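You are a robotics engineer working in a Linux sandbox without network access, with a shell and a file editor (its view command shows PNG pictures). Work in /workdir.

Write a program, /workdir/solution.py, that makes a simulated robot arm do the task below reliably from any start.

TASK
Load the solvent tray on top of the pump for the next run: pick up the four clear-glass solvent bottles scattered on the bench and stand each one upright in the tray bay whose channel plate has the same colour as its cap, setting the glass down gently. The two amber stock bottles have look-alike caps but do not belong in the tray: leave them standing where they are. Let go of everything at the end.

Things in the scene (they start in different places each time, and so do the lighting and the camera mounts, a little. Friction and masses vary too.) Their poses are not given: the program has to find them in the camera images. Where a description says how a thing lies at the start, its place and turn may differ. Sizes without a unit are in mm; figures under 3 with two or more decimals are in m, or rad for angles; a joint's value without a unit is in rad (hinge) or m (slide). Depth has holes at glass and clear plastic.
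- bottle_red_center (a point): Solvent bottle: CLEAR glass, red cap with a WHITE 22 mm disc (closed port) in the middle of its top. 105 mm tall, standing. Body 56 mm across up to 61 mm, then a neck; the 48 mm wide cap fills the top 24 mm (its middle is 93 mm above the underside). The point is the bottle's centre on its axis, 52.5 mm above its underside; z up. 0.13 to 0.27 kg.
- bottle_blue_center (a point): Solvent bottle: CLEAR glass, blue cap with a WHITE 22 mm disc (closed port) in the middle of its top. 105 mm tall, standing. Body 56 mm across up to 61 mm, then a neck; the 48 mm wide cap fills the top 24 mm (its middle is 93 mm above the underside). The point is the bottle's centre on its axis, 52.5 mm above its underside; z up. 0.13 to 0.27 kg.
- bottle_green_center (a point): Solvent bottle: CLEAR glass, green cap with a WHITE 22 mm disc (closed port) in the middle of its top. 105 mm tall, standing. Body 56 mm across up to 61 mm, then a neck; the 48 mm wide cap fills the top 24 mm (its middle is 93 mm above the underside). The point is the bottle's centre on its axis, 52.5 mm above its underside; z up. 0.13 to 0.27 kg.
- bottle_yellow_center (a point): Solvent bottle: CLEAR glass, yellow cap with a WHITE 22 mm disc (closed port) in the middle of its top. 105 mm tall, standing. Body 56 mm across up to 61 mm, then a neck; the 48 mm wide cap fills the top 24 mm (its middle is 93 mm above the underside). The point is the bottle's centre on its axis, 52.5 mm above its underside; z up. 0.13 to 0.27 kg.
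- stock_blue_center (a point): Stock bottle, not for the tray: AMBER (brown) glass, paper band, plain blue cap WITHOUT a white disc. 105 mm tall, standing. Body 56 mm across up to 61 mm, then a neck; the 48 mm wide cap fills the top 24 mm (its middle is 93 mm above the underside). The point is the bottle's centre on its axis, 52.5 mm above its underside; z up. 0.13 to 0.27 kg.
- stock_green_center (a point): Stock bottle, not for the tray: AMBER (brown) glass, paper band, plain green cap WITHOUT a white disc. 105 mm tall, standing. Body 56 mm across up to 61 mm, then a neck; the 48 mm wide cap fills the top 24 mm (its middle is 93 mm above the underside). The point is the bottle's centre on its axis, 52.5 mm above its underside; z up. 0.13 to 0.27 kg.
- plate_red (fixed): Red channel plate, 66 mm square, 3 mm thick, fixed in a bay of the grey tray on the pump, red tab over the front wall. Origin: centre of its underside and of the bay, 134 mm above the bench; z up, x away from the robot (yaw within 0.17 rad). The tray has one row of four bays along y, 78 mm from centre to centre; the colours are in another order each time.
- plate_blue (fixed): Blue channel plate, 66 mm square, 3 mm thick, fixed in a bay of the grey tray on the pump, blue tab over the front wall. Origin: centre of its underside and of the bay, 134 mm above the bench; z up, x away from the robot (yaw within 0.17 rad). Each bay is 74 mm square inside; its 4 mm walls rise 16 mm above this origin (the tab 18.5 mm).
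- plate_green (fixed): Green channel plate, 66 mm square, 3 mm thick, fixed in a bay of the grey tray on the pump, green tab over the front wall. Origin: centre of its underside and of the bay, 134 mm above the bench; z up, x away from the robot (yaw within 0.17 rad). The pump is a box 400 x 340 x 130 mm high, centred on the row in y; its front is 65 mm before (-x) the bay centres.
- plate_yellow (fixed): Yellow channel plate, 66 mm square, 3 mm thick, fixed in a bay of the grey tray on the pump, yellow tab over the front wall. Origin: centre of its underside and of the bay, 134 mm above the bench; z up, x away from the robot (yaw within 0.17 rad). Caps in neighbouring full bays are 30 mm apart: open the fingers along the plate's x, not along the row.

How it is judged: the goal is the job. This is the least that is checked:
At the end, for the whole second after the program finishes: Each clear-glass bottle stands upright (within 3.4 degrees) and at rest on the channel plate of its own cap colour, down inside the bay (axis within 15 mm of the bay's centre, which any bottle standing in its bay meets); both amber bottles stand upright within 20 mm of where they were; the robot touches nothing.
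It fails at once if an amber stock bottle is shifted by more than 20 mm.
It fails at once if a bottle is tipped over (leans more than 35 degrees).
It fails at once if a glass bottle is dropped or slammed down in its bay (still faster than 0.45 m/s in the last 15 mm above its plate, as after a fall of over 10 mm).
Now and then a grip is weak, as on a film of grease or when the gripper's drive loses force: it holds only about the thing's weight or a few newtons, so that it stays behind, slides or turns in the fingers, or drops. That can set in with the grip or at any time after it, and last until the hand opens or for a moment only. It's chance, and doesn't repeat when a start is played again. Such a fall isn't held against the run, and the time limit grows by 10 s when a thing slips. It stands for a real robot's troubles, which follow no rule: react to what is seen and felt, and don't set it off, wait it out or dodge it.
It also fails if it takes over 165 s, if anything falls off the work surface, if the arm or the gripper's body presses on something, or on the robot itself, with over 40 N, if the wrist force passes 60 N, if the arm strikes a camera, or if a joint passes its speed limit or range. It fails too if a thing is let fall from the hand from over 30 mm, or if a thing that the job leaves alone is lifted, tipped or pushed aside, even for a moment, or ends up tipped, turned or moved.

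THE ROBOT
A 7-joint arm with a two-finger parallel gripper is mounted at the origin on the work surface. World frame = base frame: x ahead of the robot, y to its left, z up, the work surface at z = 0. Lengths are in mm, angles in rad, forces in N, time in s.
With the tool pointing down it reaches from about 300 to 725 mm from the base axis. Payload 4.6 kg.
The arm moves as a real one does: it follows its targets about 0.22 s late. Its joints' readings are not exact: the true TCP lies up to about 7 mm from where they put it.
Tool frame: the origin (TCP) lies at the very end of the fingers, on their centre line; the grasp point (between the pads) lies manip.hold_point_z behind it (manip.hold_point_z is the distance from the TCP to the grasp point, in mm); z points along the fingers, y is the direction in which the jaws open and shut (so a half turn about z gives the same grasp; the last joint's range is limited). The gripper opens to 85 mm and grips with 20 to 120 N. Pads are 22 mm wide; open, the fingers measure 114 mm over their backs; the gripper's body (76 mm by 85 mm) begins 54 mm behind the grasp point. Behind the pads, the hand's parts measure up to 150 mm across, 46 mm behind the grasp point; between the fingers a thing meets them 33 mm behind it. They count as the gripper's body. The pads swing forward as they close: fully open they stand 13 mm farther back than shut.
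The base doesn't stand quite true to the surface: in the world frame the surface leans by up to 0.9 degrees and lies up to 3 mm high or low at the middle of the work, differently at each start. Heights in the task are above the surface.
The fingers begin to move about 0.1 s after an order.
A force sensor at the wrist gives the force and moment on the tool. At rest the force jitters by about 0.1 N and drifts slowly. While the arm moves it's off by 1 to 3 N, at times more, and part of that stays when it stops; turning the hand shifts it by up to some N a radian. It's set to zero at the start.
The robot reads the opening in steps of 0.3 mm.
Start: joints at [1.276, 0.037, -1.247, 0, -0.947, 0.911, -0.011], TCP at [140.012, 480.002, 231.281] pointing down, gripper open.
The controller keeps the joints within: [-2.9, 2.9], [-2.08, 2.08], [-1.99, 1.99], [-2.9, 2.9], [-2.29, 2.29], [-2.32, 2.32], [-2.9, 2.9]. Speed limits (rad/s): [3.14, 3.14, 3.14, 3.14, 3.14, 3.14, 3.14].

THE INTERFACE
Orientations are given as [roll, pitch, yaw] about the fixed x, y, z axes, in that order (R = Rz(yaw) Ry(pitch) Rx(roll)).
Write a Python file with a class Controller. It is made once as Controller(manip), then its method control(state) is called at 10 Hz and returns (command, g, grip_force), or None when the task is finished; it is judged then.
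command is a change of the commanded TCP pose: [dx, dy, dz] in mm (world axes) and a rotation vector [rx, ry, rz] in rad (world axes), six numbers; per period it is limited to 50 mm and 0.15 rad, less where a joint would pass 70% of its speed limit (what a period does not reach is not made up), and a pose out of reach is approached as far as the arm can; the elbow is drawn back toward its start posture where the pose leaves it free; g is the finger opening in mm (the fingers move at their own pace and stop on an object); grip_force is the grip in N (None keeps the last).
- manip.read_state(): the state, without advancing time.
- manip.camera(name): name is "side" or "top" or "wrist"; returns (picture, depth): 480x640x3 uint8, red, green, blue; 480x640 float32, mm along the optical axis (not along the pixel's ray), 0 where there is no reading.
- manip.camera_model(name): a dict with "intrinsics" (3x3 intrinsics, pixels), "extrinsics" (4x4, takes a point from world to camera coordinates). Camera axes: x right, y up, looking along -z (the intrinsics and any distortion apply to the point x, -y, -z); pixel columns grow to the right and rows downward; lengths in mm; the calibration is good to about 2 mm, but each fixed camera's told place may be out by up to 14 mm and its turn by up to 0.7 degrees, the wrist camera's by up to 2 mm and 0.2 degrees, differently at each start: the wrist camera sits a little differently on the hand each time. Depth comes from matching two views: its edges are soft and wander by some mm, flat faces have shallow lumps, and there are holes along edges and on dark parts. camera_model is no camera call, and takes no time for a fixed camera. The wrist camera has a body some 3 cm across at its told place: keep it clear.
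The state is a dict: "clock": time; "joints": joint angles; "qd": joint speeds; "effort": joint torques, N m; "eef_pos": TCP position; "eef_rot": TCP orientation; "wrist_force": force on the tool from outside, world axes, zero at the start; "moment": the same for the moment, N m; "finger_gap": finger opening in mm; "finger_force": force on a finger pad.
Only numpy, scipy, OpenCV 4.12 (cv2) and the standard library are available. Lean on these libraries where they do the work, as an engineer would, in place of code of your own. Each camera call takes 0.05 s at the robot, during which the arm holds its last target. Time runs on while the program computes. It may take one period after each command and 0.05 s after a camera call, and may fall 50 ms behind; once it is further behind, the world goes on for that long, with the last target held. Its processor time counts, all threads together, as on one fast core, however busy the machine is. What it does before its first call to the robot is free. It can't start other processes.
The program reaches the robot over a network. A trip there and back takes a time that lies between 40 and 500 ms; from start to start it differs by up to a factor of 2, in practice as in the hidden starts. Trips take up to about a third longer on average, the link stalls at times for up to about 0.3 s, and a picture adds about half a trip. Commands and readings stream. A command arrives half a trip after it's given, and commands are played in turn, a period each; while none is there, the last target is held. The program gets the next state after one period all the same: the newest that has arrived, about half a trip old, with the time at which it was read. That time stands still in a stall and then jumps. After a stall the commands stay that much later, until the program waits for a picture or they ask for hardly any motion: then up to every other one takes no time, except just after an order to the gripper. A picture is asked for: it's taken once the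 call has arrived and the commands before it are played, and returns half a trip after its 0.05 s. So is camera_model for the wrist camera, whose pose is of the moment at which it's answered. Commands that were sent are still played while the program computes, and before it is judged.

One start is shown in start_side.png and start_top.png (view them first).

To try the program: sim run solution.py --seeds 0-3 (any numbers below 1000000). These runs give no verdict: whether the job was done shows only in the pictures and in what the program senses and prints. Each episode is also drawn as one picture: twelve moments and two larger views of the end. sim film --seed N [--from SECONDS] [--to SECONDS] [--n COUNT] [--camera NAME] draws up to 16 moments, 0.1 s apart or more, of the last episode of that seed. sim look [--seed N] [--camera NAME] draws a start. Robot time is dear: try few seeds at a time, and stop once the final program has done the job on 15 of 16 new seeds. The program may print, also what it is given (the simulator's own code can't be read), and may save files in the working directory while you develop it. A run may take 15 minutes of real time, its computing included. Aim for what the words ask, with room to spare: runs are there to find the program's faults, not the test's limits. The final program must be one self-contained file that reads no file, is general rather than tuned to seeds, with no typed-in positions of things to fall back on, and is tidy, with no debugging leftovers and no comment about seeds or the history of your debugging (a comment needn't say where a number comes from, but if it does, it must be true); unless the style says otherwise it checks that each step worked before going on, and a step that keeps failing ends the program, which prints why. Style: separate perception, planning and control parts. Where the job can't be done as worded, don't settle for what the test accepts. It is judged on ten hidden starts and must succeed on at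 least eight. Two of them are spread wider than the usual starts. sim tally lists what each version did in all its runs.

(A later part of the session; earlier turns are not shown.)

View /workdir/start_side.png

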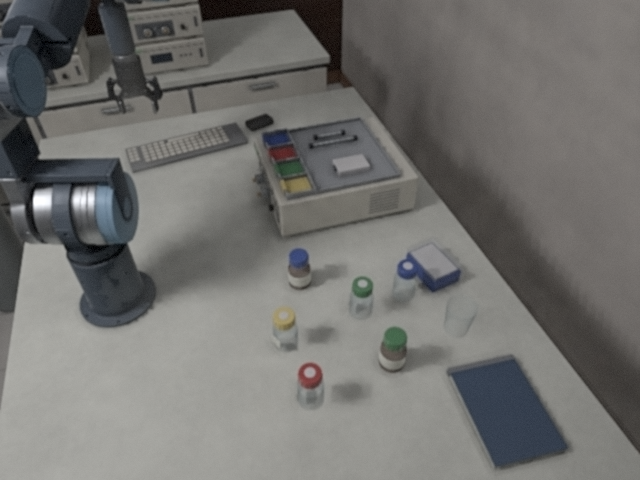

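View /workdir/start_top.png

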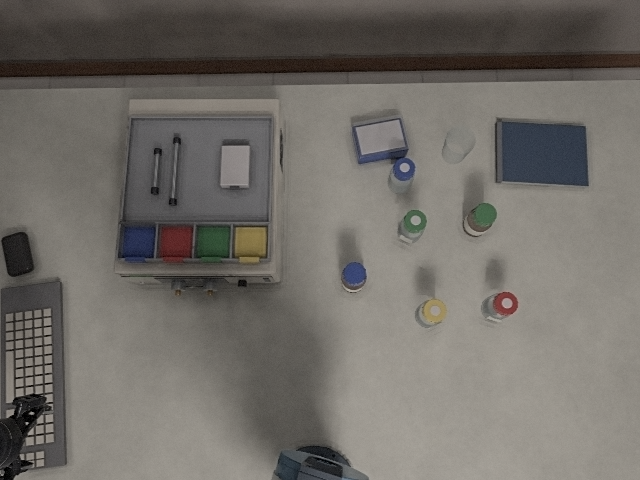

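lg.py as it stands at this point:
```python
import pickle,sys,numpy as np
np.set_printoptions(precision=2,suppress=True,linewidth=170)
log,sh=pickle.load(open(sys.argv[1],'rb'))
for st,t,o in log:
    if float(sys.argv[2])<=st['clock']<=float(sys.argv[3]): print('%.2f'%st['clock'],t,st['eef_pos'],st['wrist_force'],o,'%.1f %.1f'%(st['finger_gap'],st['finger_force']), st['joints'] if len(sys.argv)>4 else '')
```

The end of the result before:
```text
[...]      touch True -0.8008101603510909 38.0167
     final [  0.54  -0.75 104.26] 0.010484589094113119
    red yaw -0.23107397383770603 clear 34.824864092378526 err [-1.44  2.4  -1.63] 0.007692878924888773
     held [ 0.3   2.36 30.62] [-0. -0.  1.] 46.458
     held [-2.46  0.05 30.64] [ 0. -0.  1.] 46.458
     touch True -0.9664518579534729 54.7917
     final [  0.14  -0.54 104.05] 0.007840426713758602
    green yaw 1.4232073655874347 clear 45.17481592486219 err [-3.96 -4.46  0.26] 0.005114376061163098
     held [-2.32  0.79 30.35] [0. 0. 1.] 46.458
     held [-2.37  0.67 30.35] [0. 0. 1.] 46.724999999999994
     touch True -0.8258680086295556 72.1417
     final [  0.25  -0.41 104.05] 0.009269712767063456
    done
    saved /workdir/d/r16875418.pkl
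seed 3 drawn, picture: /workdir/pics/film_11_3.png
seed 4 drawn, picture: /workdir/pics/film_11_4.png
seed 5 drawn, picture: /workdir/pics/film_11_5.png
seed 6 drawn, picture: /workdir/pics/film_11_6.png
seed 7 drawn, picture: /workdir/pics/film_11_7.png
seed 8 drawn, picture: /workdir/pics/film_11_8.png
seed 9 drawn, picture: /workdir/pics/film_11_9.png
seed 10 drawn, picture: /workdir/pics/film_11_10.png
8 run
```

```bash
cd /workdir; python3 lg.py d/r16726898.pkl 10.5 15; echo; python3 lg.py d/r16759842.pkl 11.5 16; echo; python3 lg.py d/r16870746.pkl 28.5 36
```

```text
10.58 [ 649.58 -210.46   78.15    0.12    0.  ] [ 649.67 -210.31   78.39] [ 0.4  -1.02 -0.12] 0.0 70.0 0.0 
10.68 [ 649.58 -210.46   78.15    0.12    0.  ] [ 649.38 -210.22   78.03] [ 0.07 -1.03 -0.27] 0.0 70.0 0.0 
10.78 [ 649.58 -210.46   78.15    0.12    0.  ] [ 649.27 -210.18   77.9 ] [ 0.09 -1.01 -0.19] 0.0 70.0 0.0 
10.88 [ 649.58 -210.46   78.15    0.12    0.  ] [ 649.42 -210.24   78.09] [ 0.2  -1.13 -0.21] 0.0 60.6 0.0 
10.98 [ 649.58 -210.46   78.15    0.12    0.  ] [ 649.69 -210.31   78.5 ] [-3.84  2.45 22.19] 0.0 46.5 58.3 
11.08 [ 649.58 -210.46   78.15    0.12    0.  ] [ 649.85 -210.43   78.63] [ 1.03 -0.8   2.92] 0.0 46.5 62.2 
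11.18 [ 649.58 -210.46   82.01    0.12    0.  ] [ 649.86 -210.43   78.64] [ 0.86 -1.01  3.45] 0.0 46.5 62.2 
11.28 [ 649.58 -210.46   87.63    0.12    0.  ] [ 649.55 -210.32   78.33] [ 0.43 -0.81  0.88] 0.0 47.5 14.4 
11.38 [ 649.58 -210.46   88.15    0.12    0.  ] [ 649.48 -210.3    78.24] [ 0.24 -0.83 -0.09] 0.0 47.5 12.0 
11.48 [ 649.58 -210.46   88.15    0.12    0.  ] [ 649.64 -210.35   78.87] [-0.42 -1.05 -1.52] 0.0 47.5 11.7 
11.58 [ 649.58 -210.46   88.15    0.12    0.  ] [ 649.57 -210.33   81.28] [-0.18 -0.89 -1.18] 0.0 47.5 11.1 
11.68 [ 649.58 -210.46   88.15    0.12    0.  ] [ 649.68 -210.37   84.79] [ 0.11 -0.79 -1.11] 0.0 47.5 9.8 
11.78 [ 649.58 -210.46   88.15    0.12    0.  ] [ 649.76 -210.4    86.85] [-0.27 -0.99 -1.15] 0.0 47.5 9.0 
11.88 [ 649.58 -210.46   92.61    0.12    0.  ] [ 649.69 -210.37   87.68] [ 0.37 -0.79 -1.11] 0.0 47.5 11.8 
12.21 [ 649.58 -210.46  105.52    0.12    0.  ] [ 649.57 -210.33   88.32] [ 0.09 -0.71 -1.2 ] 0.0 47.5 12.0 
12.31 [ 649.58 -210.46  125.53    0.12    0.  ] [ 649.57 -210.33   88.37] [ 0.39 -0.86 -1.39] 0.0 47.5 12.0 
12.41 [ 649.58 -210.46  150.53    0.12    0.  ] [ 649.57 -210.34   89.39] [ 0.45 -1.1  -1.61] 0.0 47.5 12.0 
12.51 [ 649.58 -210.46  177.89    0.12    0.  ] [ 649.43 -210.28   94.2 ] [-0.06 -0.62 -1.8 ] 0.0 47.3 12.0 
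12.61 [ 649.58 -210.46  204.75    0.12    0.  ] [ 649.55 -210.33  105.21] [ 0.3  -4.64 -1.09] 0.0 45.7 1.9 
12.71 [ 649.58 -210.46  204.75    0.12    0.  ] [ 649.95 -210.46  122.64] [ 0.6   0.16 -0.68] 0.0 29.9 0.0 

11.66 [ 370.3  -315.37   74.25    1.09    0.  ] [ 370.42 -315.27   74.51] [ 0.24 -0.45  0.18] 0.0 70.0 0.0 
11.76 [ 370.3  -315.37   74.25    1.09    0.  ] [ 370.43 -315.25   74.48] [ 0.24 -0.46  0.25] 0.0 70.0 0.0 
11.85 [ 370.3  -315.37   74.25    1.09    0.  ] [ 370.41 -315.24   74.45] [ 0.24 -0.76 -0.15] 0.0 65.4 0.0 
11.93 [ 370.3  -315.37   74.25    1.09    0.  ] [ 370.42 -315.26   74.44] [ 0.51 -0.38  0.01] 0.0 54.5 0.0 
12.06 [ 370.3  -315.37   74.25    1.09    0.  ] [ 370.65 -315.49   74.76] [-2.39  1.47 17.08] 0.0 46.5 59.4 
12.16 [ 370.3  -315.37   74.25    1.09    0.  ] [ 370.67 -315.5    74.72] [ 1.89 -1.86  0.47] 0.0 46.5 62.5 
12.26 [ 370.3  -315.37   74.25    1.09    0.  ] [ 370.59 -315.42   74.56] [ 0.29 -0.39 -0.36] 0.0 47.5 14.3 
12.36 [ 370.3  -315.37   74.25    1.09    0.  ] [ 370.51 -315.35   74.45] [ 0.44 -0.7   0.51] 0.0 47.8 7.0 
12.46 [ 370.3  -315.37   78.11    1.09    0.  ] [ 370.53 -315.37   74.43] [ 0.23 -0.46  0.67] 0.0 47.8 6.8 
12.56 [ 370.3  -315.37   83.73    1.09    0.  ] [ 370.53 -315.38   74.4 ] [ 0.25 -0.3   0.79] 0.0 47.8 6.7 
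12.66 [ 370.3  -315.37   84.25    1.09    0.  ] [ 370.55 -315.39   74.38] [ 0.07 -0.41  0.77] 0.0 47.8 6.7 
12.75 [ 370.3  -315.37   84.25    1.09    0.  ] [ 370.33 -315.21   74.38] [ 0.5  -0.64  0.23] 0.0 47.8 6.7 
12.85 [ 370.3  -315.37   84.25    1.09    0.  ] [ 370.11 -315.01   75.8 ] [-0.09  0.01 -1.23] 0.0 47.8 6.3 
12.96 [ 370.3  -315.37   84.25    1.09    0.  ] [ 370.21 -315.11   79.85] [-0.35 -0.02 -0.15] 0.0 47.8 5.6 
13.06 [ 370.3  -315.37   84.25    1.09    0.  ] [ 370.38 -315.24   82.39] [-0.14 -0.4  -0.33] 0.0 47.8 5.1 
13.16 [ 370.3  -315.37   88.71    1.09    0.  ] [ 370.39 -315.25   83.52] [ 0.12 -0.38 -0.79] 0.0 47.8 6.7 
13.56 [ 370.3  -315.37  101.65    1.09    0.  ] [ 370.36 -315.23   84.36] [ 0.02 -0.31 -0.82] 0.0 47.8 6.8 
13.66 [ 370.3  -315.37  121.78    1.09    0.  ] [ 370.37 -315.23   84.39] [-0.14 -0.23 -0.8 ] 0.0 47.8 6.8 
13.75 [ 370.3  -315.37  147.1     1.09    0.  ] [ 370.34 -315.21   84.87] [ 0.08 -0.31 -1.28] 0.0 47.8 6.8 
13.86 [ 370.3  -315.37  175.08    1.09    0.  ] [ 370.27 -315.14   88.28] [-0.07 -0.32 -1.94] 0.0 47.5 6.8 
13.96 [ 370.3  -315.37  202.93    1.09    0.  ] [ 370.26 -315.14   97.04] [-0.39 -0.21 -1.77] 0.0 47.3 6.8 
14.06 [ 370.3  -315.37  202.93    1.09    0.  ] [ 370.55 -315.38  112.4 ] [-0.28 -0.67 -0.6 ] 0.0 36.6 0.0 

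28.53 [ 595.21 -305.3    77.88    1.49    0.  ] [ 595.61 -305.34   79.29] [-0.15 -0.08 -0.29] 70.0 70.0 0.0 
28.64 [ 595.21 -305.3    77.88    1.49    0.  ] [ 595.87 -305.49   78.76] [ 0.25  0.09 -0.03] 70.0 70.0 0.0 
28.74 [ 595.21 -305.3    77.88    1.49    0.  ] [ 595.52 -305.31   78.29] [-0.09  0.23  0.08] 70.0 70.0 0.0 
28.84 [ 595.21 -305.3    77.88    1.49    0.  ] [ 595.24 -305.16   77.9 ] [-0.1  -0.22  0.08] 0.0 70.0 0.0 
28.93 [ 595.21 -305.3    77.88    1.49    0.  ] [ 594.99 -305.03   77.58] [-0.29 -0.11 -0.21] 0.0 70.0 0.0 
29.03 [ 595.21 -305.3    77.88    1.49    0.  ] [ 594.94 -305.01   77.53] [ 0.11  0.04 -0.06] 0.0 70.0 0.0 
29.14 [ 595.21 -305.3    77.88    1.49    0.  ] [ 595.1  -305.09   77.75] [0.08 0.08 0.09] 0.0 58.2 0.0 
29.24 [ 595.21 -305.3    77.88    1.49    0.  ] [ 595.48 -305.31   78.29] [ 0.07  0.04 -1.77] 0.0 46.5 61.6 
29.33 [ 595.21 -305.3    77.88    1.49    0.  ] [ 595.48 -305.3    78.21] [ 0.4  -0.46  2.74] 0.0 46.5 62.2 
29.44 [ 595.21 -305.3    81.75    1.49    0.  ] [ 595.46 -305.28   78.22] [ 0.67 -0.18  3.42] 0.0 46.5 62.2 
29.54 [ 595.21 -305.3    87.37    1.49    0.  ] [ 595.45 -305.27   78.22] [ 0.66 -0.18  4.09] 0.0 46.5 62.2 
29.64 [ 595.21 -305.3    87.88    1.49    0.  ] [ 595.41 -305.26   78.22] [ 0.68 -0.16  1.93] 0.0 46.5 62.2 
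29.74 [ 595.21 -305.3    87.88    1.49    0.  ] [ 595.19 -305.16   78.66] [-0.3   0.28 -2.18] 0.0 46.5 61.7 
29.84 [ 595.21 -305.3    87.88    1.49    0.  ] [ 594.97 -305.03   81.26] [-0.38  0.14 -2.16] 0.0 46.5 61.7 
29.94 [ 595.21 -305.3    87.88    1.49    0.  ] [ 595.22 -305.17   84.66] [-0.06  0.8  -2.14] 0.0 46.5 61.7 
30.04 [ 595.21 -305.3    87.88    1.49    0.  ] [ 595.32 -305.22   86.54] [ 0.03  0.68 -2.1 ] 0.0 46.5 61.7 
30.14 [ 595.21 -305.3    92.34    1.49    0.  ] [ 595.27 -305.18   87.3 ] [ 0.08  0.09 -2.16] 0.0 46.5 61.7 
30.46 [ 595.21 -305.3   105.24    1.49    0.  ] [ 595.2  -305.15   87.93] [-0.02  0.15 -2.08] 0.0 46.5 61.7 
30.56 [ 595.21 -305.3   125.2     1.49    0.  ] [ 595.21 -305.16   88.01] [-0.15  0.07 -2.57] 0.0 46.5 61.7 
30.66 [ 595.21 -305.3   150.06    1.49    0.  ] [ 595.22 -305.16   89.44] [ 0.34  0.34 -3.21] 0.0 46.5 61.7 
30.76 [ 595.21 -305.3   177.17    1.49    0.  ] [ 595.1  -305.09   95.18] [ 0.56  0.37 -2.91] 0.0 46.5 61.7 
30.86 [ 595.21 -305.3   203.6     1.49    0.  ] [ 595.23 -305.17  107.25] [ 0.33 -0.29 -2.64] 0.0 46.5 61.7 
30.96 [ 595.21 -305.3   226.53    1.49    0.  ] [ 595.56 -305.34  125.45] [ 0.46 -0.38 -2.13] 0.0 46.5 61.7 
31.06 [ 594.99 -304.11  243.48    1.49    0.  ] [ 595.89 -305.51  148.08] [ 0.51  1.   -2.93] 0.0 46.5 61.7 
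31.16 [ 594.15 -299.61  252.64    1.49    0.  ] [ 596.19 -305.67  173.67] [-0.6   0.34 -2.2 ] 0.0 46.5 61.7 
31.25 [ 592.7  -291.82  253.96    1.49    0.  ] [ 595.81 -305.46  196.6 ] [-0.22  0.6  -1.6 ] 0.0 46.5 61.7 
31.36 [ 590.64 -280.81  253.96    1.49    0.  ] [ 595.6  -305.36  220.57] [ 0.28  0.37 -1.46] 0.0 46.5 61.7 
31.46 [ 588.01 -266.71  253.96    1.49    0.  ] [ 594.88 -303.86  237.32] [-0.46 -0.43 -0.7 ] 0.0 46.5 61.7 
31.56 [ 584.83 -249.67  253.96    1.49    0.  ] [ 594.31 -299.55  246.51] [ 0.66 -0.29 -2.06] 0.0 46.5 61.7 
31.66 [ 581.14 -229.87  253.96    1.49    0.  ] [ 592.76 -291.77  251.47] [-0.12  0.93 -2.15] 0.0 46.5 61.7 
31.76 [ 576.96 -207.51  253.96    1.49    0.  ] [ 590.78 -281.06  253.18] [-0.78  0.72 -2.07] 0.0 46.5 61.7 
31.86 [ 572.36 -182.85  253.96    1.49    0.  ] [ 588.49 -268.05  253.89] [-0.55 -0.13 -1.55] 0.0 47.5 14.4 
31.96 [ 567.38 -156.15  253.96    1.5     0.  ] [ 585.63 -252.15  254.22] [ 0.52 -0.63 -1.66] 0.0 46.2 65.6 
32.06 [ 562.07 -127.68  253.96    1.5     0.  ] [ 582.29 -233.35  254.46] [ 0.84  0.3  -1.79] 0.0 46.2 65.6 
32.16 [556.48 -97.76 253.96   1.5    0.  ] [ 578.45 -211.9   254.58] [-0.57  0.17 -2.55] 0.0 46.2 65.6 
32.25 [550.69 -66.71 253.96   1.5    0.  ] [ 574.53 -190.1   254.66] [ 0.29 -0.02 -2.27] 0.0 46.2 65.6 
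32.36 [544.75 -34.86 253.96   1.5    0.  ] [ 569.45 -162.04  254.7 ] [-0.14  0.43 -2.84] 0.0 46.2 65.7 
32.45 [538.72  -2.56 253.96   1.51   0.  ] [ 564.82 -136.62  254.71] [-0.39  0.12 -1.33] 0.0 46.2 65.7 
32.56 [532.67  29.86 253.96   1.51   0.  ] [ 559.02 -104.92  254.7 ] [-0.92  0.44 -1.82] 0.0 46.2 65.7 
32.66 [526.66  62.05 253.96   1.51   0.  ] [553.4  -74.4  254.66] [ 0.06 -0.14 -2.72] 0.0 46.2 65.7 
32.76 [520.76  93.65 253.96   1.51   0.  ] [547.61 -43.03 254.62] [ 0.42 -0.55 -3.04] 0.0 46.2 65.7 
32.86 [515.04 124.34 253.96   1.51   0.  ] [541.68 -11.14 254.56] [ 2.    0.53 -1.83] 0.0 46.2 65.7 
32.96 [509.55 153.77 253.96   1.52   0.  ] [535.69  20.93 254.52] [-0.42 -0.56 -1.22] 0.0 46.2 65.7 
33.06 [504.34 181.65 253.96   1.52   0.  ] [529.7   52.83 254.47] [ 0.41  0.75 -2.53] 0.0 46.2 65.7 
33.16 [499.49 207.66 253.96   1.52   0.  ] [523.78  84.25 254.43] [-0.35 -1.18 -1.76] 0.0 46.2 65.7 
33.26 [495.04 231.53 253.96   1.52   0.  ] [517.75 114.8  254.36] [-0.24  0.88 -2.  ] 0.0 46.2 65.8 
33.36 [491.03 253.   253.96   1.52   0.  ] [511.76 144.15 253.92] [ 0.05 -0.41 -1.84] 0.0 46.2 65.8 
33.46 [487.51 271.84 253.96   1.52   0.  ] [506.44 172.16 253.94] [-0.74  0.12 -2.69] 0.0 46.2 65.8 
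33.56 [484.52 287.86 253.96   1.53   0.  ] [501.4  198.41 253.96] [-0.08  0.69 -2.92] 0.0 46.2 65.8 
33.66 [482.1  300.87 253.96   1.53   0.  ] [496.72 222.67 253.96] [ 0.03  0.86 -2.69] 0.0 46.2 65.8 
33.76 [480.25 310.74 253.96   1.53   0.  ] [492.45 244.64 253.97] [-0.03  0.43 -1.12] 0.0 46.2 65.8 
33.86 [479.14 317.37 253.96   1.53   0.  ] [488.66 264.09 253.96] [ 0.17  0.29 -0.51] 0.0 46.2 65.8 
33.96 [484.38 320.43 253.96   1.53   0.  ] [485.45 280.85 253.99] [-0.01  0.18 -1.84] 0.0 46.2 65.8 
34.06 [497.67 320.25 253.96   1.53   0.  ] [483.12 294.81 254.07] [-0.35  0.74 -1.37] 0.0 46.2 65.8 
34.16 [515.58 319.49 253.96   1.53   0.  ] [481.29 305.58 254.07] [-0.7   0.23 -1.89] 0.0 46.2 65.8 
34.26 [534.09 318.7  253.96   1.53   0.  ] [481.59 313.08 254.17] [ 0.    0.42 -2.39] 0.0 46.2 65.8 
34.36 [549.11 318.06 253.96   1.53   0.  ] [486.73 317.5  254.32] [-0.93  0.17 -2.22] 0.0 46.2 65.8 
34.46 [557.33 317.71 253.96   1.53   0.  ] [497.43 319.61 254.44] [-0.95  0.07 -2.24] 0.0 46.2 65.8 
34.56 [558.25 317.67 253.96   1.53   0.  ] [512.35 320.09 254.52] [-0.13  0.19 -2.37] 0.0 46.2 65.8 
34.66 [558.25 317.67 253.96   1.53   0.  ] [528.45 319.83 254.43] [ 0.05  0.35 -1.75] 0.0 46.2 65.8 
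34.75 [558.25 317.67 253.96   1.53   0.  ] [541.24 319.32 254.2 ] [ 0.75 -0.11 -1.77] 0.0 46.2 65.8 
34.86 [558.25 317.67 253.96   1.53   0.  ] [551.02 318.72 253.89] [ 0.47  0.07 -2.5 ] 0.0 46.2 65.8 
34.96 [558.25 317.67 253.96   1.53   0.  ] [555.09 318.27 253.93] [-0.08  0.28 -2.2 ] 0.0 46.2 65.8 
35.06 [558.25 317.67 253.96   1.53   0.  ] [556.85 318.09 254.12] [ 0.09  0.09 -2.12] 0.0 46.2 65.8 
35.16 [558.25 317.67 253.96   1.53   0.  ] [557.62 318.01 254.22] [-0.04  0.03 -2.16] 0.0 46.2 65.8 
35.26 [558.28 317.69 252.02   1.53   0.  ] [557.95 317.96 254.21] [-0.26  0.4  -2.44] 0.0 46.2 65.8 
35.58 [558.35 317.75 246.66   1.53   0.  ] [558.39 317.93 254.38] [-0.17  0.01 -2.34] 0.0 46.2 65.8 
35.67 [558.46 317.83 239.17   1.53   0.  ] [558.44 317.93 254.41] [-0.23  0.09 -2.3 ] 0.0 46.2 65.8 
35.77 [558.57 317.91 231.36   1.53   0.  ] [558.17 317.76 253.68] [-0.49  0.12 -1.67] 0.0 46.2 65.8 
35.88 [558.65 317.97 225.11   1.53   0.  ] [558.4  317.88 250.87] [-0.54  0.49 -1.84] 0.0 46.2 65.8 
35.98 [558.7  318.01 221.92   1.53   0.  ] [558.86 318.15 246.26] [-0.62  0.7  -1.55] 0.0 46.2 65.8
```

```bash
cd /workdir; cat > inj.txt <<'E'
def _run(self):
    self.survey(); r=self.robot
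    yield from self.measure_tray()
    for colour,ydrop in zip(sorted(self.tray.bays, key=lambda c: -self.tray.bays[c][1]),(60,150,30)):
        yield from self.pick(colour)
        try:
            for cmd in self.place(colour):
                if r.target[1]>ydrop-60: r.opening=70.
                yield cmd
        except StepFailed as e: print(e, r.state['clock'], r.state['eef_pos'])
        yield from r.wait(20)
        r.look('side')
Job.run=_run
E
cat solution.py inj.txt rec.txt > dev.py; sim run dev.py --seeds 4
```

```text
seed 4: ran (18.46 s)
  peaks (forces smoothed over 0.04 s; joint_speed as a share of its limit): {'wrist_N': 15.83, 'joint_speed': 0.28}
  printed:
    6 {'red': array([ 505.9, -366.4,  101.6]), 'yellow': array([509.4, -69.3, 103.1]), 'green': array([ 352.2, -327. ,  103.8]), 'blue': array([ 430.4, -259.2,  104.2])}
    {'blue': array([-0.1,  0.5,  0. ]), 'red': array([0.4, 0.8, 0.1]), 'green': array([-0.5, -0.9, -0.2]), 'yellow': array([ 0.3, -0.4,  0.1])} Tray(bays={'yellow': array([546.94,  99.35, 141.55]), 'green': array([543.19, 177.26, 141.52]), 'red': array([539.44, 255.17, 141.49]), 'blue': array([535.69, 333.08, 141.46])}, yaw=0.048092637877734656) 0.032906116558085285
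    blue yaw 1.2580096889178307 clear 36.576607645648316 err [-1.43 -6.29  1.19] 0.007824656496083719
     held [-1.16  0.62 30.25] [0.   0.01 1.  ] 46.724999999999994
    Traceback (most recent call last):
      File "/workdir/dev.py", line 552, in control
        try: r=super().control(st)
               ~~~~~~~~~~~~~~~^^^^
      File "/workdir/dev.py", line 520, in control
        return next(self.commands, None)
      File "/workdir/dev.py", line 530, in _run
        for cmd in self.place(colour):
                   ~~~~~~~~~~^^^^^^^^
      File "/workdir/dev.py", line 500, in place
        print(' held', held.top - robot.state['eef_pos'], held.normal, robot.state['finger_gap'])
                       ^^^^^^^^
    AttributeError: 'NoneType' object has no attribute 'top'
    
    saved /workdir/d/r16934428.pkl
seed 4 drawn, picture: /workdir/pics/film_12_4.png
1 run
```

```bash
cd /workdir; sim film --seed 4 --from 13.5 --to 16.5 --n 16 --camera side
```

View /workdir/pics/film_12_4.png

```text
picture: /workdir/pics/part_0_4.png
```

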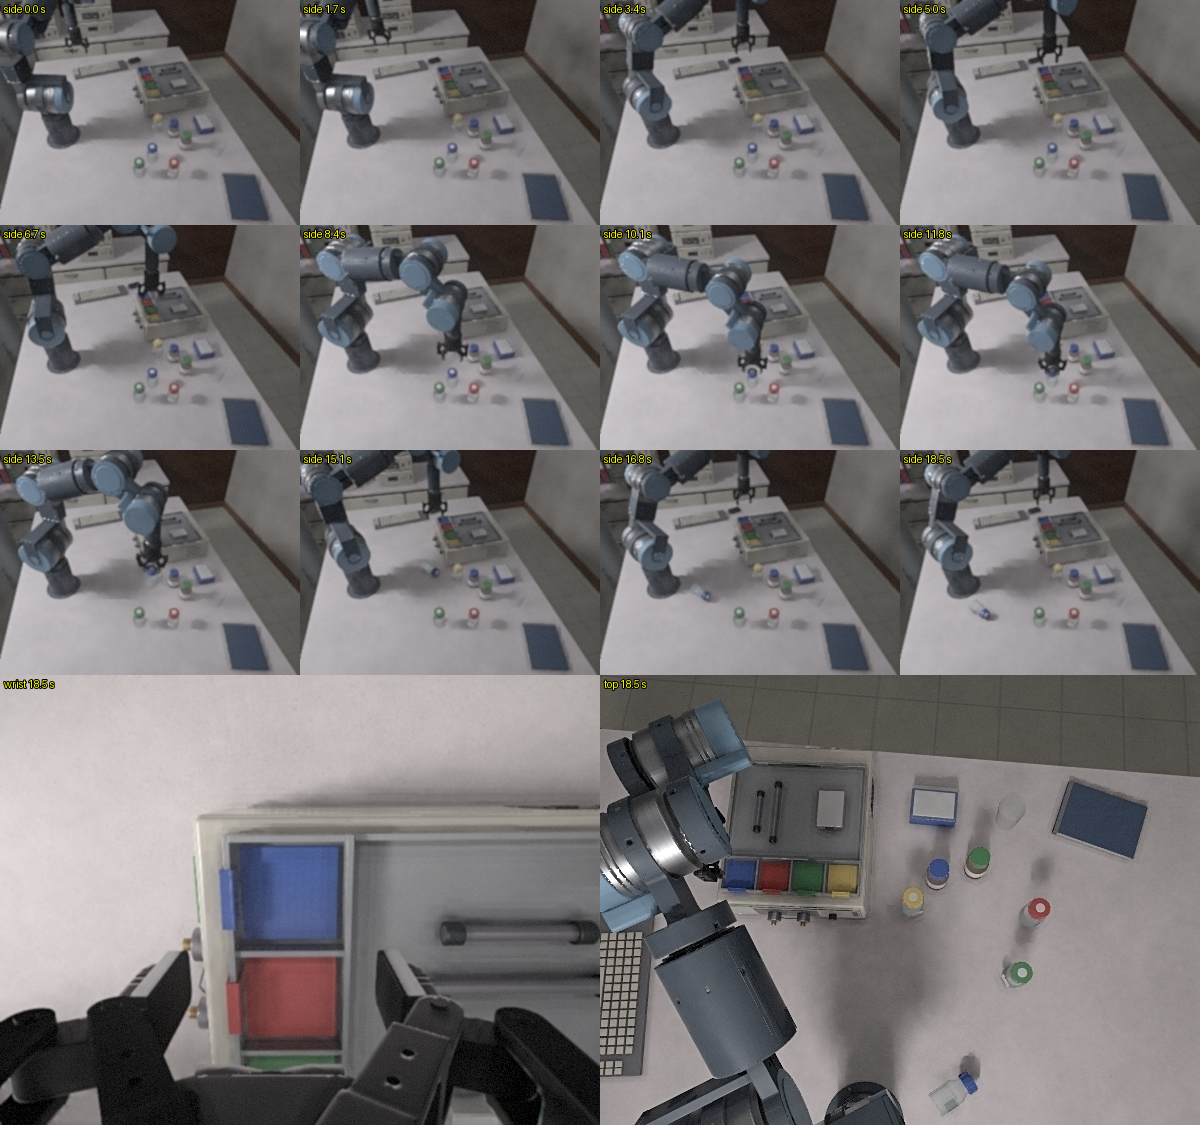

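```bash
cd /workdir; cat > inj.txt <<'E'
def _run(self):
    global GRIP_FORCE
    self.survey(); r=self.robot
    yield from self.measure_tray()
    for colour,ydrop,f in zip(['blue','green','red','yellow'],(-80,0,120,260),(20,20,30,40)):
        GRIP_FORCE=60.
        yield from self.pick(colour)
        GRIP_FORCE=f
        yield from r.wait(5)
        z0=r.target[2]; F=[]
        yield from r.go(at_height(r.target,z0-9))
        for i in range(22):
            yield from r.step(at_height(r.target,r.target[2]-.3)); F.append(r.state['wrist_force'][2])
            if F[-1]>42: break
        print('grip',f,r.state['finger_force'],np.array(F).round())
        yield from r.go(at_height(r.target,240),hand_pose([340,-220,240],1.57))
        r.held_gap=None
        for cmd in r.move(hand_pose([350,420,240],1.57)):
            if r.target[1]>ydrop: r.opening=49. if r.target[1]<ydrop+60 else 0.
            yield cmd
        yield from r.release()
        yield from r.go(at_height(r.target,280))
        print([k for k in find_solvent_caps(r.look('side').level(),colour)])
Job.run=_run
E
cat solution.py inj.txt rec.txt > dev.py; sim run dev.py --seeds 9 | cut -c1-200
cat > kin.py <<'E'
import pickle,glob,numpy as np
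from scipy.optimize import least_squares
Q=[];P=[]
for f in glob.glob('d/r*.pkl')[:6]:
    log,_=pickle.load(open(f,'rb'))
    for st,_,_ in log[::5]: Q.append(st['joints']);P.append(st['eef_pos'])
Q=np.array(Q);P=np.array(P); r=np.hypot(P[:,0],P[:,1])
print(Q.min(0).round(2),Q.max(0).round(2),r.max())
for i in np.argsort(-r)[:60:6]: print(r[i].round(),P[i,2].round(),Q[i].round(2))
i=np.argmin(r);print(r[i],P[i,2],Q[i])
E
python3 kin.py
```

```text
seed 9: ran (76.93 s, 0.11 s of it while the program computed)
  peaks (forces smoothed over 0.04 s; joint_speed as a share of its limit): {'wrist_N': 49.52, 'joint_speed': 0.31}
  printed:
    6 {'red': array([ 600.2, -300.5,  101.7]), 'yellow': array([ 461.2, -180.9,  104. ]), 'green': array([609.2, -18.6, 100.8]), 'blue': array([443.1, -39.8, 104.6])}
    {'yellow': array([0. , 0.6, 0.1]), 'red': array([ 0.1,  0.4, -0.2]), 'blue': array([-0.2, -0.9, -0. ]), 'green': array([ 0.1, -0.1,  0.1])} Tray(bays={'green': array([551.54, 161.75, 139.52]), 'bl
    blue yaw 1.560477407260491 clear 53.266788213025656 err [-4.53 -4.76  0.83] 0.006276982826408468
     held [-0.47 -0.15 30.13] [-0.    0.01  1.  ] 46.458
    grip 20 65.76961398124695 [-2. -1. -2. -2.  0.  5. 10. 14. 18. 23. 28. 33. 37. 42.]
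    []
    green yaw 1.4695585092210368 clear 69.45047405967922 err [-4.92 -3.19  3.97] 0.007688583130049445
     held [-0.48 -0.17 30.08] [-0.  0.  1.] 46.458
    grip 20 66.13656878471375 [-2. -2. -1. -1.  2.  4.  8. 11. 14. 18. 21. 24. 27. 31. 34. 37. 41. 44.]
    []
    red yaw 1.485780363614304 clear 42.51350807434382 err [-3.74 -5.79  4.99] 0.01258857327777555
     held [-0.44 -0.04 30.41] [-0.    0.01  1.  ] 46.458
    grip 30 66.17457747459412 [-2. -2. -2. -2. -2. -2.  2.  6.  8. 12. 15. 18. 21. 24. 27. 30. 33. 36. 40. 43.]
    []
    yellow yaw 1.5761761103668177 clear 37.81269824186147 err [-4.14 -6.37  2.36] 0.008162694410519497
     held [-0.46  0.13 30.17] [-0.    0.01  1.  ] 46.458
    grip 40 66.09194755554199 [-2. -3. -3. -3. -2.  3.  9. 13. 17. 21. 26. 30. 34. 38. 42.]
    []
    saved /workdir/d/r17173156.pkl
seed 9 drawn, picture: /workdir/pics/film_13_9.png
1 run
[-0.74 -0.43 -1.72 -0.   -1.2   0.58 -2.4 ] [ 1.28  0.73 -0.44  0.   -0.51  1.47 -0.01] 687.6140852231463
688.0 274.0 [ 0.61  0.73 -0.44 -0.   -0.51  1.46 -0.92]
687.0 227.0 [ 0.61  0.68 -0.58  0.   -0.56  1.32 -0.92]
686.0 231.0 [-0.31  0.68 -0.58 -0.   -0.56  1.32 -0.44]
683.0 85.0 [-0.32  0.66 -0.87 -0.   -0.61  1.   -0.44]
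671.0 78.0 [-0.48  0.62 -0.94 -0.   -0.64  0.94 -1.97]
670.0 159.0 [-0.47  0.59 -0.82 -0.   -0.62  1.11 -1.96]
669.0 88.0 [-0.48  0.61 -0.93 -0.   -0.64  0.96 -1.97]
669.0 89.0 [-0.48  0.61 -0.93 -0.   -0.64  0.96 -1.97]
668.0 275.0 [ 0.56  0.63 -0.55 -0.   -0.56  1.39 -0.97]
648.0 308.0 [ 0.52  0.59 -0.54  0.   -0.61  1.4  -1.01]
347.0525734855752 240.26456426194937 [-1.38565363e-01 -4.25007318e-01 -1.58397505e+00 -3.25657642e-05
 -1.19609570e+00  7.86549665e-01 -1.70867293e+00]
```

View /workdir/pics/film_13_9.png

```bash
cd /workdir; python3 lg.py d/r17173156.pkl 11 24 | cut -c1-120 | awk 'NR%2'
```

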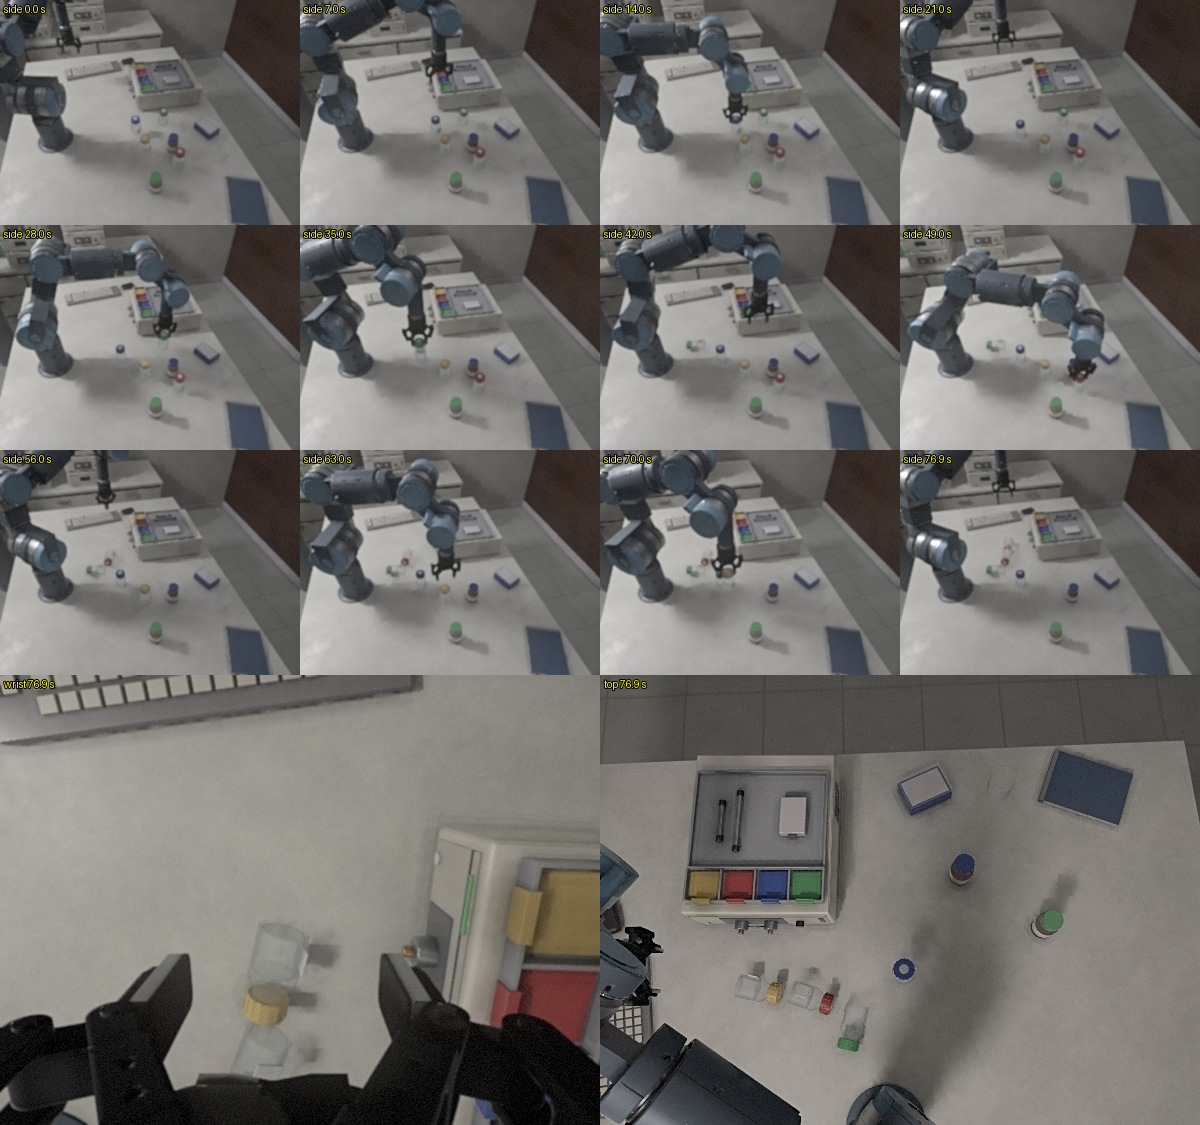

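```text
11.07 [437.49 -43.59  87.     1.56   0.  ] [437.55 -43.42  83.37] [-0.43  0.64 -1.9 ] 0.0 46.5 61.6 
11.28 [437.49 -43.59  87.     1.56   0.  ] [437.64 -43.44  86.41] [-0.01  0.4  -1.75] 0.0 46.5 61.6 
11.70 [437.49 -43.59  87.     1.56   0.  ] [437.58 -43.42  87.1 ] [-0.02  0.17 -1.96] 0.0 46.5 61.6 
11.90 [437.49 -43.59  87.     1.56   0.  ] [437.58 -43.42  87.13] [-0.19  0.35 -1.97] 0.0 46.5 61.6 
12.09 [437.49 -43.59  78.22   1.56   0.  ] [437.58 -43.42  87.14] [-0.24  0.29 -2.01] 0.0 46.5 61.6 
12.29 [437.49 -43.59  78.     1.56   0.  ] [437.48 -43.41  86.93] [-0.06  0.24 -1.47] 0.0 46.5 61.6 
12.50 [437.49 -43.59  78.     1.56   0.  ] [437.5  -43.41  80.85] [ 0.    0.36 -2.03] 0.0 46.5 61.6 
12.70 [437.49 -43.59  77.7    1.56   0.  ] [437.5  -43.42  78.7 ] [ 0.04  0.1  -1.72] 0.0 46.5 61.6 
12.90 [437.49 -43.59  77.1    1.56   0.  ] [437.56 -43.42  78.28] [-0.13  0.3  -1.41] 0.0 46.5 61.6 
13.10 [437.49 -43.59  76.5    1.56   0.  ] [437.58 -43.42  77.88] [-0.14  0.43 -1.76] 0.0 46.5 61.6 
13.30 [437.49 -43.59  75.9    1.56   0.  ] [437.77 -43.44  77.55] [-0.91  0.27  4.76] 0.0 46.5 62.0 
13.50 [437.49 -43.59  75.3    1.56   0.  ] [438.15 -43.49  77.49] [-2.07  0.37 14.13] 0.0 46.5 62.9 
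13.70 [437.49 -43.59  74.7    1.56   0.  ] [438.49 -43.52  77.45] [-3.32  0.81 23.41] 0.0 46.5 63.9 
13.90 [437.49 -43.59  74.1    1.56   0.  ] [438.83 -43.56  77.42] [-4.46  0.6  32.51] 0.0 46.5 64.8 
14.10 [437.49 -43.59  78.26   1.56   0.  ] [439.18 -43.6   77.39] [-5.73  1.24 42.02] 0.0 46.5 65.8 
14.30 [437.49 -43.59 111.12   1.56   0.  ] [439.49 -43.64  77.35] [-6.67  1.25 48.52] 0.0 46.5 66.5 
14.50 [437.49 -43.59 163.1    1.56   0.  ] [438.05 -43.47  79.76] [-0.01 -0.01 -3.7 ] 0.0 46.5 61.4 
14.69 [437.49 -43.59 212.5    1.56   0.  ] [437.86 -43.45 107.19] [ 0.39 -0.16 -2.16] 0.0 46.5 61.4 
14.90 [430.31 -56.6  238.66   1.56   0.  ] [438.73 -43.56 156.05] [ 0.23  0.23 -0.85] 0.0 46.5 61.4 
15.10 [408.76 -95.57 240.     1.56   0.  ] [438.45 -44.44 203.22] [ 0.29  1.52 -1.92] 0.0 46.5 61.4 
15.30 [ 380.28 -147.11  240.      1.57    0.  ] [430.78 -57.74 231.18] [ 0.81  1.08 -1.23] 0.0 46.5 61.4 
15.50 [ 354.74 -193.34  240.      1.57    0.  ] [411.62 -92.73 239.42] [-0.71  1.15 -1.9 ] 0.0 46.5 61.4 
15.70 [ 340.98 -218.23  240.      1.57    0.  ] [ 385.57 -140.5   240.68] [-0.3  -0.01 -1.93] 0.0 46.5 61.4 
15.90 [ 340.   -220.    240.      1.57    0.  ] [ 360.66 -184.97  240.85] [-0.33 -1.02 -1.76] 0.0 46.5 61.4 
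16.10 [ 340.   -220.    240.      1.57    0.  ] [ 345.31 -211.28  240.82] [-0.23  0.71 -1.92] 0.0 46.5 61.4 
16.30 [ 340.   -220.    240.      1.57    0.  ] [ 341.03 -218.37  240.62] [-0.15  0.64 -1.93] 0.0 46.5 61.4 
16.50 [ 340.03 -218.3   240.      1.57    0.  ] [ 340.3  -219.53  240.43] [ 0.05  0.36 -1.82] 0.0 46.5 61.4 
16.70 [ 340.24 -204.81  240.      1.57    0.  ] [ 340.11 -219.74  240.18] [ 0.1   0.25 -2.17] 0.0 46.5 61.4 
16.90 [ 340.65 -178.41  240.      1.57    0.  ] [ 339.91 -217.54  239.81] [-0.07 -0.2  -1.9 ] 0.0 46.5 61.4 
17.09 [ 341.25 -140.2   240.      1.57    0.  ] [ 340.29 -205.8   240.02] [ 0.08 -0.63 -2.13] 0.0 46.5 61.4 
17.30 [342.   -91.82 240.     1.57   0.  ] [ 341.02 -180.23  240.19] [ 0.17 -1.42 -1.89] 0.0 46.5 61.4 
17.50 [342.89 -35.3  240.     1.57   0.  ] [ 341.99 -143.85  240.25] [ 0.09 -0.63 -1.98] 49.0 46.5 61.4 
17.69 [343.86  26.94 240.     1.57   0.  ] [343.12 -99.33 240.27] [ 0.19 -1.16 -1.95] 0.0 46.5 61.4 
17.90 [344.88  92.29 240.     1.57   0.  ] [344.54 -42.38 240.35] [-0.35  0.08 -0.09] 0.0 49.1 0.0 
18.10 [345.91 157.96 240.     1.57   0.  ] [345.08  18.29 239.9 ] [-1.   -0.41 -0.94] 0.0 23.2 0.0 
18.30 [346.89 221.17 240.     1.57   0.  ] [346.43  82.25 239.78] [0.08 1.35 0.53] 0.0 0.0 0.0 
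18.50 [347.8  279.25 240.     1.57   0.  ] [347.44 147.06 239.97] [-0.49  0.34  0.29] 0.0 0.0 0.0 
18.70 [348.59 329.73 240.     1.57   0.  ] [348.19 210.1  240.17] [0.92 0.01 0.09] 0.0 0.0 0.0 
18.90 [349.23 370.48 240.     1.57   0.  ] [348.7  268.68 240.3 ] [0.29 1.68 0.52] 0.0 0.0 0.0 
19.10 [349.68 399.76 240.     1.57   0.  ] [349.01 320.18 240.27] [-0.37  0.49 -0.11] 0.0 0.0 0.0 
19.30 [349.94 416.34 240.     1.57   0.  ] [349.2  362.34 240.14] [0.41 0.74 0.88] 0.0 0.0 0.0 
19.50 [350.   420.   240.     1.57   0.  ] [349.27 393.34 239.95] [ 0.22  0.63 -0.06] 0.0 0.0 0.0 
19.70 [350.   420.   240.     1.57   0.  ] [349.72 411.98 240.06] [ 0.17  0.68 -0.41] 70.0 0.0 0.0 
19.90 [350.   420.   240.     1.57   0.  ] [349.96 418.46 240.12] [ 0.12  0.15 -0.24] 70.0 10.9 0.0 
20.10 [350.   420.   240.     1.57   0.  ] [350.07 419.74 240.18] [-0.24  0.17 -0.21] 70.0 40.9 0.0 
20.30 [350.   420.   244.33   1.57   0.  ] [350.1  420.01 240.16] [-0.1   0.26 -0.22] 70.0 69.2 0.0 
20.49 [350.   420.   268.55   1.57   0.  ] [350.09 420.08 240.17] [-0.08  0.28 -0.49] 70.0 70.0 0.0 
20.69 [350.   420.   280.     1.57   0.  ] [349.99 419.99 245.56] [ 0.09 -0.05 -0.77] 70.0 70.0 0.0 
20.90 [350.   420.   280.     1.57   0.  ] [350.26 420.31 265.36] [0.33 0.48 0.08] 70.0 70.0 0.0 
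21.10 [350.   420.   280.     1.57   0.  ] [350.23 420.28 277.22] [ 0.05  0.38 -0.06] 70.0 70.0 0.0 
21.30 [351.09 418.16 279.98   1.57   0.  ] [350.07 420.1  279.53] [-0.06  0.51 -0.28] 70.0 70.0 0.0 
21.72 [359.68 403.59 279.79   1.57   0.  ] [350.08 420.09 280.06] [-0.14  0.4  -0.21] 70.0 70.0 0.0 
21.93 [376.28 375.45 279.42   1.56   0.  ] [351.84 417.7  280.48] [-0.24  1.17  0.01] 70.0 70.0 0.0 
22.12 [399.77 335.6  278.89   1.55   0.  ] [360.14 403.48 280.08] [ 0.07  0.6  -0.17] 70.0 70.0 0.0 
22.32 [428.59 286.74 278.25   1.54   0.  ] [376.25 376.65 279.71] [-1.73  1.21  0.18] 70.0 70.0 0.0 
22.52 [460.8  232.13 277.54   1.53   0.  ] [398.07 340.34 279.26] [-0.34  0.95 -0.54] 70.0 70.0 0.0 
22.73 [494.22 175.45 276.8    1.51   0.  ] [427.36 291.35 278.63] [-0.82  0.09 -1.1 ] 70.0 70.0 0.0 
22.92 [526.63 120.5  276.08   1.5    0.  ] [457.12 240.18 277.77] [-1.24  1.33 -1.51] 70.0 70.0 0.0 
23.12 [555.85  70.96 275.43   1.49   0.  ] [491.39 182.29 276.75] [-0.33 -1.41 -0.2 ] 70.0 70.0 0.0 
23.32 [579.91  30.16 274.89   1.48   0.  ] [523.39 127.81 276.11] [-0.   -0.19 -1.  ] 70.0 70.0 0.0 
23.52 [597.2    0.85 274.51   1.47   0.  ] [551.27  80.   275.54] [ 0.18 -0.03  0.77] 70.0 70.0 0.0 
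23.73 [606.56 -15.02 271.36   1.47   0.  ] [576.47  36.46 274.95] [0.19 0.54 0.08] 70.0 70.0 0.0 
23.93 [608.08 -17.61 242.18   1.47   0.  ] [594.23   6.02 274.59] [ 0.38  0.63 -0.26] 70.0 70.0 0.0
```

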